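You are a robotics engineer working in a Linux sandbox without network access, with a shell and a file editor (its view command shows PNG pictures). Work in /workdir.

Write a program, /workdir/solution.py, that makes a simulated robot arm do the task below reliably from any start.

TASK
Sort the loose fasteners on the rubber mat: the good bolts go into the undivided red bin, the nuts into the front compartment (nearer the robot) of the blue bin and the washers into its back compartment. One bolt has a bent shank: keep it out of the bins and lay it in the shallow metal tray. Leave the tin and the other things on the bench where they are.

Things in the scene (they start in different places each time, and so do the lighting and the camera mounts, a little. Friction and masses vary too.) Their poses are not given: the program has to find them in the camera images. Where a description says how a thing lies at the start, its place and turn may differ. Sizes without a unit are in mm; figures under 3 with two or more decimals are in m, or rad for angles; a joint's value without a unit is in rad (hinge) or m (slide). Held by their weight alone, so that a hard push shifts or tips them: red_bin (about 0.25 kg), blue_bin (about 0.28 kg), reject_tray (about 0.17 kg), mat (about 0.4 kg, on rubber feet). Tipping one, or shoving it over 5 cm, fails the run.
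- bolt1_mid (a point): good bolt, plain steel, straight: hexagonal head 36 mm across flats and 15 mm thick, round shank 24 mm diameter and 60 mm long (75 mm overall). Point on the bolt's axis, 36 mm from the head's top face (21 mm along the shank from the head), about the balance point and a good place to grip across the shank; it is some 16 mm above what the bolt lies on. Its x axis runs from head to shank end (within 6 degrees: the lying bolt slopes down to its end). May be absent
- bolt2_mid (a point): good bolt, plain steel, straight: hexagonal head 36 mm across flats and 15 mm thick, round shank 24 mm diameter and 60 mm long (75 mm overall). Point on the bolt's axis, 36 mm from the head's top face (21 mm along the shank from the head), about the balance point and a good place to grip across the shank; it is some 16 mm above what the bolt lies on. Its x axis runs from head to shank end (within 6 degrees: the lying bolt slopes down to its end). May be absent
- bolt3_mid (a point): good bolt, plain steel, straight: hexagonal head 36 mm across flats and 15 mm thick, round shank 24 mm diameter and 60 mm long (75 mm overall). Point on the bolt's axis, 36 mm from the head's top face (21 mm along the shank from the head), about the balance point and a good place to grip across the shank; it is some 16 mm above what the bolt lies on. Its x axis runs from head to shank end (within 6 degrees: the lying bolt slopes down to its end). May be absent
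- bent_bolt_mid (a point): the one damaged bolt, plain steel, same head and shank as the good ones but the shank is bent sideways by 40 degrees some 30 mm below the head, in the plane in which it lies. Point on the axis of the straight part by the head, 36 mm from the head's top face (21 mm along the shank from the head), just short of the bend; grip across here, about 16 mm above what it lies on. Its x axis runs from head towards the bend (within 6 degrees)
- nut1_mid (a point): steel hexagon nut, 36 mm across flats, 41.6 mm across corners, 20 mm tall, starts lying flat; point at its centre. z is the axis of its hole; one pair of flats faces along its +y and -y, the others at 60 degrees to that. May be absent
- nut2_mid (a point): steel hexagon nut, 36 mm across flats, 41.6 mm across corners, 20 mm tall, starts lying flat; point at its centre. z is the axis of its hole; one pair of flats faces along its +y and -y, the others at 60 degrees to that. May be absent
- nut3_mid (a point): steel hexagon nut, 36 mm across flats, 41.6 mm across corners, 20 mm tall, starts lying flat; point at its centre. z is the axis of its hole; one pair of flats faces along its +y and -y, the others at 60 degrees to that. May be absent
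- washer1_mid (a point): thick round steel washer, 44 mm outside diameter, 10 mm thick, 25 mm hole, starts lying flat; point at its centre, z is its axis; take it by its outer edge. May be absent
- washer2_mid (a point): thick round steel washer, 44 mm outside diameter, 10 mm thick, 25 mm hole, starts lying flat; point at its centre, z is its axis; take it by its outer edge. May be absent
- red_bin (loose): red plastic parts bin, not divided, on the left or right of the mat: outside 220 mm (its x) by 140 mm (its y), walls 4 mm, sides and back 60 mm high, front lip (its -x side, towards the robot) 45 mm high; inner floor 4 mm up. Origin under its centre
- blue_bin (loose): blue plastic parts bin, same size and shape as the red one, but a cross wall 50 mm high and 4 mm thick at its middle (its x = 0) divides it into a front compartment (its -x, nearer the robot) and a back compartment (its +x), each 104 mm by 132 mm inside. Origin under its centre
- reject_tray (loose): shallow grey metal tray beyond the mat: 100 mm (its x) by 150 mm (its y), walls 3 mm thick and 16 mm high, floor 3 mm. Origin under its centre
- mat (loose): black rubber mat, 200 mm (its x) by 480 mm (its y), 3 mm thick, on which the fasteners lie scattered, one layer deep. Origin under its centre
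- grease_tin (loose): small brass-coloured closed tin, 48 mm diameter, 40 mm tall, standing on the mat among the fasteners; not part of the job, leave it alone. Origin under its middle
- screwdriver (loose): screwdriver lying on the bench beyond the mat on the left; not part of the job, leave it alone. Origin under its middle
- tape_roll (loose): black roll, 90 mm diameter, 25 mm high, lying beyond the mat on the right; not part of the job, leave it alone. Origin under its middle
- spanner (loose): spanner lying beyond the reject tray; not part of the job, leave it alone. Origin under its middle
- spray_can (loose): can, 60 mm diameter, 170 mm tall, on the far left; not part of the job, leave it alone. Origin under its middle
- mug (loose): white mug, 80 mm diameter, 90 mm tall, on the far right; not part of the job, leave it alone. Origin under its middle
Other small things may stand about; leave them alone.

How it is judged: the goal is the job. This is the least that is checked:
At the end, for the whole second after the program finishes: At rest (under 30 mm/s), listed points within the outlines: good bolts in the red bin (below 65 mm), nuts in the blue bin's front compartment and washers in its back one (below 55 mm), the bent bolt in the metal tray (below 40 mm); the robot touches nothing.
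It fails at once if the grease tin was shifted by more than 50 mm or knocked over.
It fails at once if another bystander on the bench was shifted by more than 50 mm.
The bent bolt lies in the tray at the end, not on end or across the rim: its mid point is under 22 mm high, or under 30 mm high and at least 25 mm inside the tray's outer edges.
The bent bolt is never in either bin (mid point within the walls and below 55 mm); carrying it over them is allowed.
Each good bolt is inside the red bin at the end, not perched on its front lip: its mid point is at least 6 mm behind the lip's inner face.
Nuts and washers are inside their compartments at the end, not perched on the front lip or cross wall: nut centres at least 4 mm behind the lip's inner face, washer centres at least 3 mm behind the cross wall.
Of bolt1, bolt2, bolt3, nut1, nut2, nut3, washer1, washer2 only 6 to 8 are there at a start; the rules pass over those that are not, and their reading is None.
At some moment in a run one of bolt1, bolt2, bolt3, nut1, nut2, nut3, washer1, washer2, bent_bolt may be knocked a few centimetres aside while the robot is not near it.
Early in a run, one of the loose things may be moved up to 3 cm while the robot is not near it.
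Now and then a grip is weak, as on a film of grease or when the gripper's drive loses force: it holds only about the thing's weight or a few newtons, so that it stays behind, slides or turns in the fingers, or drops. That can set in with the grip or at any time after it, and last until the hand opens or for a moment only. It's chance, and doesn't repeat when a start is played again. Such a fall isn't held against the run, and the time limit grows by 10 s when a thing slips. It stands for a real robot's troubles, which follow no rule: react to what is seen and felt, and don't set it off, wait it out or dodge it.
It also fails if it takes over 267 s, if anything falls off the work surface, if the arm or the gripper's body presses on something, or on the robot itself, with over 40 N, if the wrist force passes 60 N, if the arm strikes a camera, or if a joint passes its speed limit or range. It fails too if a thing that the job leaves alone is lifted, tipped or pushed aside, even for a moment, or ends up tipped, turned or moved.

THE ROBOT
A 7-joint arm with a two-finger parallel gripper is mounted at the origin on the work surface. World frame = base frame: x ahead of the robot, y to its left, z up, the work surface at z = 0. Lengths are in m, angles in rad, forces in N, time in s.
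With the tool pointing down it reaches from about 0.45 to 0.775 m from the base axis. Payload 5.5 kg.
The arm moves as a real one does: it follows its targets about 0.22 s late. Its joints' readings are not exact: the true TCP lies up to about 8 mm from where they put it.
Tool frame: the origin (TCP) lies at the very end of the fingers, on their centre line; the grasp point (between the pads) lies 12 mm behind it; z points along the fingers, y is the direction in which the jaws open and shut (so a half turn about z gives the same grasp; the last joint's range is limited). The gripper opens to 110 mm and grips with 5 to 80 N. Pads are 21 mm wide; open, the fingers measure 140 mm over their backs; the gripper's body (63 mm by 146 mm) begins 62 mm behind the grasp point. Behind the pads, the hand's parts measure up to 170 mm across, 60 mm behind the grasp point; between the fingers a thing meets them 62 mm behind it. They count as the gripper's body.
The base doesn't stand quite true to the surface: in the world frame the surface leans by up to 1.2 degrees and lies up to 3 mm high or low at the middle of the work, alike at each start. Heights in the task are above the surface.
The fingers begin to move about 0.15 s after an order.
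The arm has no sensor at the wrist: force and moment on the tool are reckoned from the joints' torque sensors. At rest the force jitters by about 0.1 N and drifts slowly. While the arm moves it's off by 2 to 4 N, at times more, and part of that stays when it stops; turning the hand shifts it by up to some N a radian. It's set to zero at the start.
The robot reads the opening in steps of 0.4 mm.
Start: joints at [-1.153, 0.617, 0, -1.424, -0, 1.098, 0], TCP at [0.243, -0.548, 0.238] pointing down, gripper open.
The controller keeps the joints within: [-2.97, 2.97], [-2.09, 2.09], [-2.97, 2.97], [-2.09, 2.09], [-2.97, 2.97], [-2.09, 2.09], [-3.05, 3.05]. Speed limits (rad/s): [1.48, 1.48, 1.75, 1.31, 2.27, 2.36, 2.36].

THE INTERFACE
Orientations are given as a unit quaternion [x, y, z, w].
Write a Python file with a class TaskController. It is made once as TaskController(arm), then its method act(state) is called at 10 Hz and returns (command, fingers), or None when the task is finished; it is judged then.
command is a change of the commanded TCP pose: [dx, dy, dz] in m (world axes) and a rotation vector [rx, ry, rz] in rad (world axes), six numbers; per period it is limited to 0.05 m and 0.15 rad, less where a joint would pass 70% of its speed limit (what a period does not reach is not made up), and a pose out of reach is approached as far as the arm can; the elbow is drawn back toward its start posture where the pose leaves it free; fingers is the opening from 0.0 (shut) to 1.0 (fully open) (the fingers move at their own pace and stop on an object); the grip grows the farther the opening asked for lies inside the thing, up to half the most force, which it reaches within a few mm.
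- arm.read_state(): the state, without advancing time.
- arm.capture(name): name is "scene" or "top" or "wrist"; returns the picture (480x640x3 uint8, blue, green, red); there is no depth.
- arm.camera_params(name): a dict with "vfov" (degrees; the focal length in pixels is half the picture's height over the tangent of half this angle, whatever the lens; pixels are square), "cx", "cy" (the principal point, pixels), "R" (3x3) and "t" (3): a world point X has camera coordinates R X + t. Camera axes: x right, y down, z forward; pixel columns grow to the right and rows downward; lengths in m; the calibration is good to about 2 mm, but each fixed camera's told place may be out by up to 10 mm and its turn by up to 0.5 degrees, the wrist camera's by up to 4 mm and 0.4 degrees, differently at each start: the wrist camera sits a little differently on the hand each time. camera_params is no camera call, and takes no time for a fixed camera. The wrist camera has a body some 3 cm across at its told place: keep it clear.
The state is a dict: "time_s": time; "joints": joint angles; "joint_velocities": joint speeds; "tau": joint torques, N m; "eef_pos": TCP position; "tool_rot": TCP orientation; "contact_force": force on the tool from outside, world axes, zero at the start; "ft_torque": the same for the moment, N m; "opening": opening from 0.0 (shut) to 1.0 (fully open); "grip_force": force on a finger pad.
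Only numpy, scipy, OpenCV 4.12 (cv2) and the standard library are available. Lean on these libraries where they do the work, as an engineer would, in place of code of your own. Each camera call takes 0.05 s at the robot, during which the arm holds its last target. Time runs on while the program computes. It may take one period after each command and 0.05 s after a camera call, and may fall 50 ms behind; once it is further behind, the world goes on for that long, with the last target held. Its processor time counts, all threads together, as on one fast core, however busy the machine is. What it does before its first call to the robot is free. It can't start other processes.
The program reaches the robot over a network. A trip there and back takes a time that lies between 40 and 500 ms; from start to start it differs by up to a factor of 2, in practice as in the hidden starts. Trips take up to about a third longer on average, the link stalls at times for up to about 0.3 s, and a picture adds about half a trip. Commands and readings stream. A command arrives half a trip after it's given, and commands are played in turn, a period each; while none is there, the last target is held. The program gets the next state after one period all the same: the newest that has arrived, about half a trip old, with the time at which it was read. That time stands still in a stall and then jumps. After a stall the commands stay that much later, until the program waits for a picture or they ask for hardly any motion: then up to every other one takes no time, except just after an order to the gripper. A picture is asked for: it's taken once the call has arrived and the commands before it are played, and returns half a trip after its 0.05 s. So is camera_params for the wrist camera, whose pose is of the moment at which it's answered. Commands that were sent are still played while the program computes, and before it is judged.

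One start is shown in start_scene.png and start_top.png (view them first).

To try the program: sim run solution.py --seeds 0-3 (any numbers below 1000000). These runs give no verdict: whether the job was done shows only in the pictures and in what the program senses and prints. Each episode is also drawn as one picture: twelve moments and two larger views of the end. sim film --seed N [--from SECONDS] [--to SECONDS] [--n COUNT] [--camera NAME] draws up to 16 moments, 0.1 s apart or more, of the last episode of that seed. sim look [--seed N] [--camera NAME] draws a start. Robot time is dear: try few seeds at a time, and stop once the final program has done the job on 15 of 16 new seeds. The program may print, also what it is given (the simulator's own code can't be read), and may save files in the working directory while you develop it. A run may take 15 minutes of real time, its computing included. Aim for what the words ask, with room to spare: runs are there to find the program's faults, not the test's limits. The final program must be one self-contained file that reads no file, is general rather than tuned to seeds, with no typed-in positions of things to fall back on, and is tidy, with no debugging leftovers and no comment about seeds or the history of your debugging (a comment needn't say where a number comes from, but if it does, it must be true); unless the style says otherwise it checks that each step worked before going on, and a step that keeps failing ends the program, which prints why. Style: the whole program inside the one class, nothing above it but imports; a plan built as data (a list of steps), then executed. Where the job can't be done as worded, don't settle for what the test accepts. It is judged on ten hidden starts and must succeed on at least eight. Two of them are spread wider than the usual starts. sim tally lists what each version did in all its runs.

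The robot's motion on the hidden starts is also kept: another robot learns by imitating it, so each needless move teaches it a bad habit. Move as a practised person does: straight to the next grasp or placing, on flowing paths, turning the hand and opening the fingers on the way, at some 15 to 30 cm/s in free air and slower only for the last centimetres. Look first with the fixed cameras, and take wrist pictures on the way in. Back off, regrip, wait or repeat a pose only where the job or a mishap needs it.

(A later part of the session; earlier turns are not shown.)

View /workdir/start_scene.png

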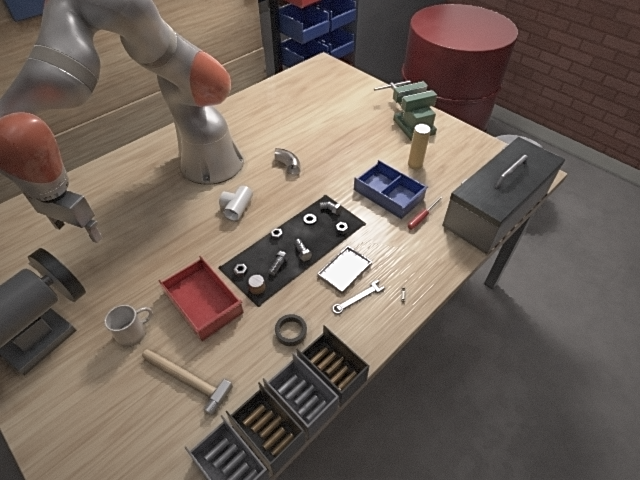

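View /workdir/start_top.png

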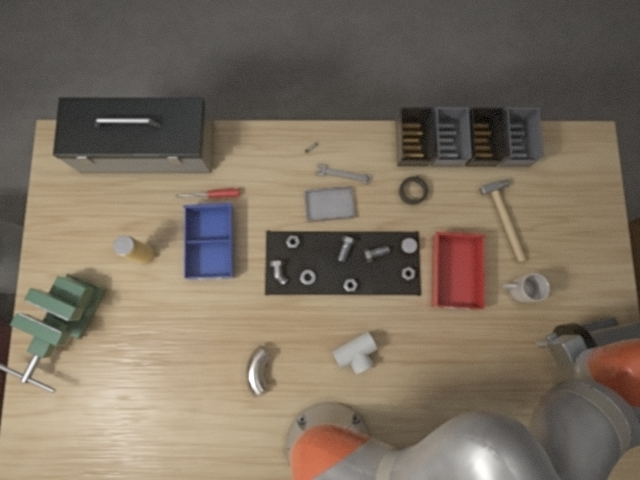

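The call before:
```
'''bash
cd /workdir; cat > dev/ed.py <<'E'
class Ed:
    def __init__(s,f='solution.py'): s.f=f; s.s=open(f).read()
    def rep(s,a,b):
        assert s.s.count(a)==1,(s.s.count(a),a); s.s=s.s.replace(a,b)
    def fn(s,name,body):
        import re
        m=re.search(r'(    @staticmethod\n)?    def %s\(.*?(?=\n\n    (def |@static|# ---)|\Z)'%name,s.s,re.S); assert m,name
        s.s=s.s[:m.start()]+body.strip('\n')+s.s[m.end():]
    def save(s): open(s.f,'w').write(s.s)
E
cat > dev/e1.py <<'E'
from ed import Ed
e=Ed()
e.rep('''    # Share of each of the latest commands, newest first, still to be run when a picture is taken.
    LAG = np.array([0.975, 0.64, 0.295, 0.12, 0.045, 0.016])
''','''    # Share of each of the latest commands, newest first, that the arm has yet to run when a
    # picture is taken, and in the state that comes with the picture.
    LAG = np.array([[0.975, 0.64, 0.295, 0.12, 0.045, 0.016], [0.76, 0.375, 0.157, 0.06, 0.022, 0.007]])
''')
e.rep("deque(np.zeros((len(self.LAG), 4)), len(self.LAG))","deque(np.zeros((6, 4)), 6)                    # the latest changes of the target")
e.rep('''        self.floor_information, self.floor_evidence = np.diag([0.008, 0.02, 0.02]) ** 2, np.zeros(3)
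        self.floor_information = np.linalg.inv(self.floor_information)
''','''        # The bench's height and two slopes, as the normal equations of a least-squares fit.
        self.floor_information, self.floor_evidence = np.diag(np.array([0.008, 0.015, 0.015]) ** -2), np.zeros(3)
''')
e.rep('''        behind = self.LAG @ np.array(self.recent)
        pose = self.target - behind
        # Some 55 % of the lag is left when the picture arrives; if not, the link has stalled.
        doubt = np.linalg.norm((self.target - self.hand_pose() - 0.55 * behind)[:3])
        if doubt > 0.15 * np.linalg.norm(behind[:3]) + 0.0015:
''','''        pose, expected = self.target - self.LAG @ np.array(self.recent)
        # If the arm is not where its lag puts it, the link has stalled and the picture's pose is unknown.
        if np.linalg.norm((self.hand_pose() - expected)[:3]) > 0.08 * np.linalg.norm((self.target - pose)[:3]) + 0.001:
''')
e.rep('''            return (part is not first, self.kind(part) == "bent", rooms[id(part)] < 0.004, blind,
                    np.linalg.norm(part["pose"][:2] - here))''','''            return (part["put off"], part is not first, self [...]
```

View /workdir/pics/a.png

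View /workdir/pics/b.png

```text
10274 ['7.6s 8ms blue [(0.85, 0.2)] d[-10  -2   6 -14]', 'z5.8 floor5.7'] [394. 485.   6. -49.]
10274 ['14.5s 5ms blue [(0.99, 0.3)] d[ 0  1  0 -4]', 'z6.3 floor6.1'] [395. 486.   6. -50.]
10274 ['22.6s 4ms red [(0.92, 4.0)] d[ 1 -5  3 11]', 'z3.2 floor3.5'] [ 527. -278.    3.   81.]
10274 ['29.9s 10ms red [(0.68, 0.2), (0.8, 0.2)] d[-4 -2 -7  3]', 'z-3.7 floor-2.4'] [ 523. -272.   -4.   83.]
10274 ['37.9s 4ms blue [(0.99, 0.3)] d[ 2  1 -5 -7]', 'z2.3 floor2.8'] [397. 486.   2. -58.]
25531 ['6.4s 5ms blue [(0.85, 0.3)] d[ 0  3  5 18]', 'z5.4 floor5.5'] [ 577. -432.    5.   88.]
25531 ['14.0s 4ms red [(0.97, 0.3)] d[-8 -1  5 -7]', 'z5.1 floor5.1'] [517. 284.   5. -42.]
25531 ['22.6s 5ms blue [(0.95, 0.2)] d[0 0 2 2]', 'z6.7 floor6.5'] [ 576. -432.    7.   92.]
25531 ['30.1s 11ms red [(0.8, 0.2), (0.8, 0.2)] d[ 1  0 -4  2]', 'z1.2 floor2.1'] [518. 284.   1. -41.]
25531 ['38.1s 5ms blue [(0.93, 0.2)] d[-1  0 -2 -5]', 'z6.0 floor5.8'] [ 576. -432.    6.   87.]
25531 ['45.8s 5ms red [(0.91, 0.2)] d[-1  0  0  4]', 'z2.3 floor3.2'] [517. 283.   2. -39.]
25531 ['52.6s 5ms tray [(0.97, 0.6)] d[ -3   1   7 -43]', 'z7.2 floor6.8'] [674.  -4.   7. -78.]
38266 ['5.9s 3ms blue [(0.99, 0.3)] d[-3 12  5  7]', 'z5.1 floor6.9'] [ 484. -436.    5.  -63.]
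38266 ['13.1s 3ms blue [(0.84, 0.2)] d[-1 -8 -1  3]', 'z4.9 floor7.0'] [ 484. -436.    5.  -59.]
38434 ['7.7s 10ms blue [(0.69, 0.2), (0.92, 0.2)] d[ -9  -6  -3 -33]', 'z-2.8 floor-2.7'] [394. 469.  -3.   2.]
38434 ['14.1s 9ms blue [(0.43, 0.2), (0.82, 0.2)] d[ -3 -15  -9   8]', 'z-4.4 floor-2.8'] [392. 468.  -4.  10.]
38434 ['28.3s 3ms red [(0.98, 0.3)] d[  1   4   7 -13]', 'z6.5 floor5.9'] [ 526. -270.    7.  -82.]
38434 ['36.2s 3ms blue [(0.91, 0.2)] d[  0   1   3 -17]', 'z7.0 floor6.5'] [394. 469.   7.  -4.]
38434 ['43.9s 3ms red [(0.85, 0.3)] d[-2 -1 -1  1]', 'z6.1 floor5.8'] [ 525. -271.    6.  -80.]
38434 ['51.7s 3ms blue [(0.96, 0.2)] d[-1  1 -2  7]', 'z6.4 floor5.0'] [393. 470.   6.   4.]
38434 ['58.4s 3ms blue [(0.97, 0.2)] d[-1 -1 -1  5]', 'z6.0 floor4.4'] [393. 469.   6.   9.]
38434 ['66.0s 3ms red [(0.98, 0.3)] d[ 0  1 -1  5]', 'z5.8 floor5.8'] [ 525. -270.    6.  -76.]
38434 ['74.1s 3ms tray [(0.98, 0.4)] d[-1  5  4 -9]', 'z4.2 floor3.6'] [693. 165.   4. -44.]
39965 ['7.7s 3ms blue [(0.98, 0.4)] d[-12  -5   3  26]', 'z3.3 floor3.4'] [474. 425.   3.  -9.]
39965 ['13.6s 9ms blue [(0.25, 0.4), (0.86, 0.3)] d[  0 -16   0   5]', 'z4.0 floor4.9'] [474. 424.   4.  -2.]
39965 ['19.8s 3ms blue [(0.97, 0.4)] d[ 0  1 -1 -8]', 'z4.2 floor5.4'] [473. 425.   4.  -6.]
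39965 ['27.0s 3ms red [(0.83, 0.4)] d[-5  9  2 -1]', 'z2.3 floor2.3'] [ 485. -287.    2.  -71.]
39965 ['34.7s 3ms red [(0.89, 0.2)] d[  2   1   0 -20]', 'z6.6 floor6.0'] [ 488. -284.    7.  -82.]
39965 ['42.6s 3ms red [(0.99, 0.2)] d[ 1 -1 -3 -1]', 'z4.4 floor4.1'] [ 489. -284.    4.  -84.]
39965 ['50.6s 3ms tray [(0.98, 0.5)] d[  1   6   4 -11]', 'z4.3 floor4.3'] [655. 182.   4.  94.]
43063 ['7.5s 11ms blue [(0.78, 0.2), (0.75, 0.2)] d[-13   0   2 -12]', 'z2.3 floor2.4'] [513. 429.   2. -82.]
43063 ['17.3s 4ms blue [(0.88, 0.2)] d[ 1 -5 -1  8]', 'z2.2 floor3.0'] [514. 424.   2. -73.]
43063 ['24.7s 3ms red [(0.99, 0.4)] d[1 5 6 6]', 'z5.7 floor4.9'] [ 500. -289.    6.  -99.]
43063 ['32.7s 3ms blue [(0.89, 0.3)] d[ -1   5   0 -11]', 'z3.6 floor4.6'] [513. 429.   4. -83.]
43063 ['41.1s 3ms blue [(0.97, 0.2)] d[ 0 -1 -2  5]', 'z2.9 floor4.0'] [514. 428.   3. -76.]
43063 ['48.7s 3ms red [(0.96, 0.2)] d[-1  0  1 -6]', 'z6.7 floor5.2'] [ 499. -289.    7. -102.]
43063 ['56.9s 4ms tray [(0.98, 0.5)] d[ 0  6  3 -8]', 'z3.2 floor3.3'] [699.  52.   3.  96.]
51
```

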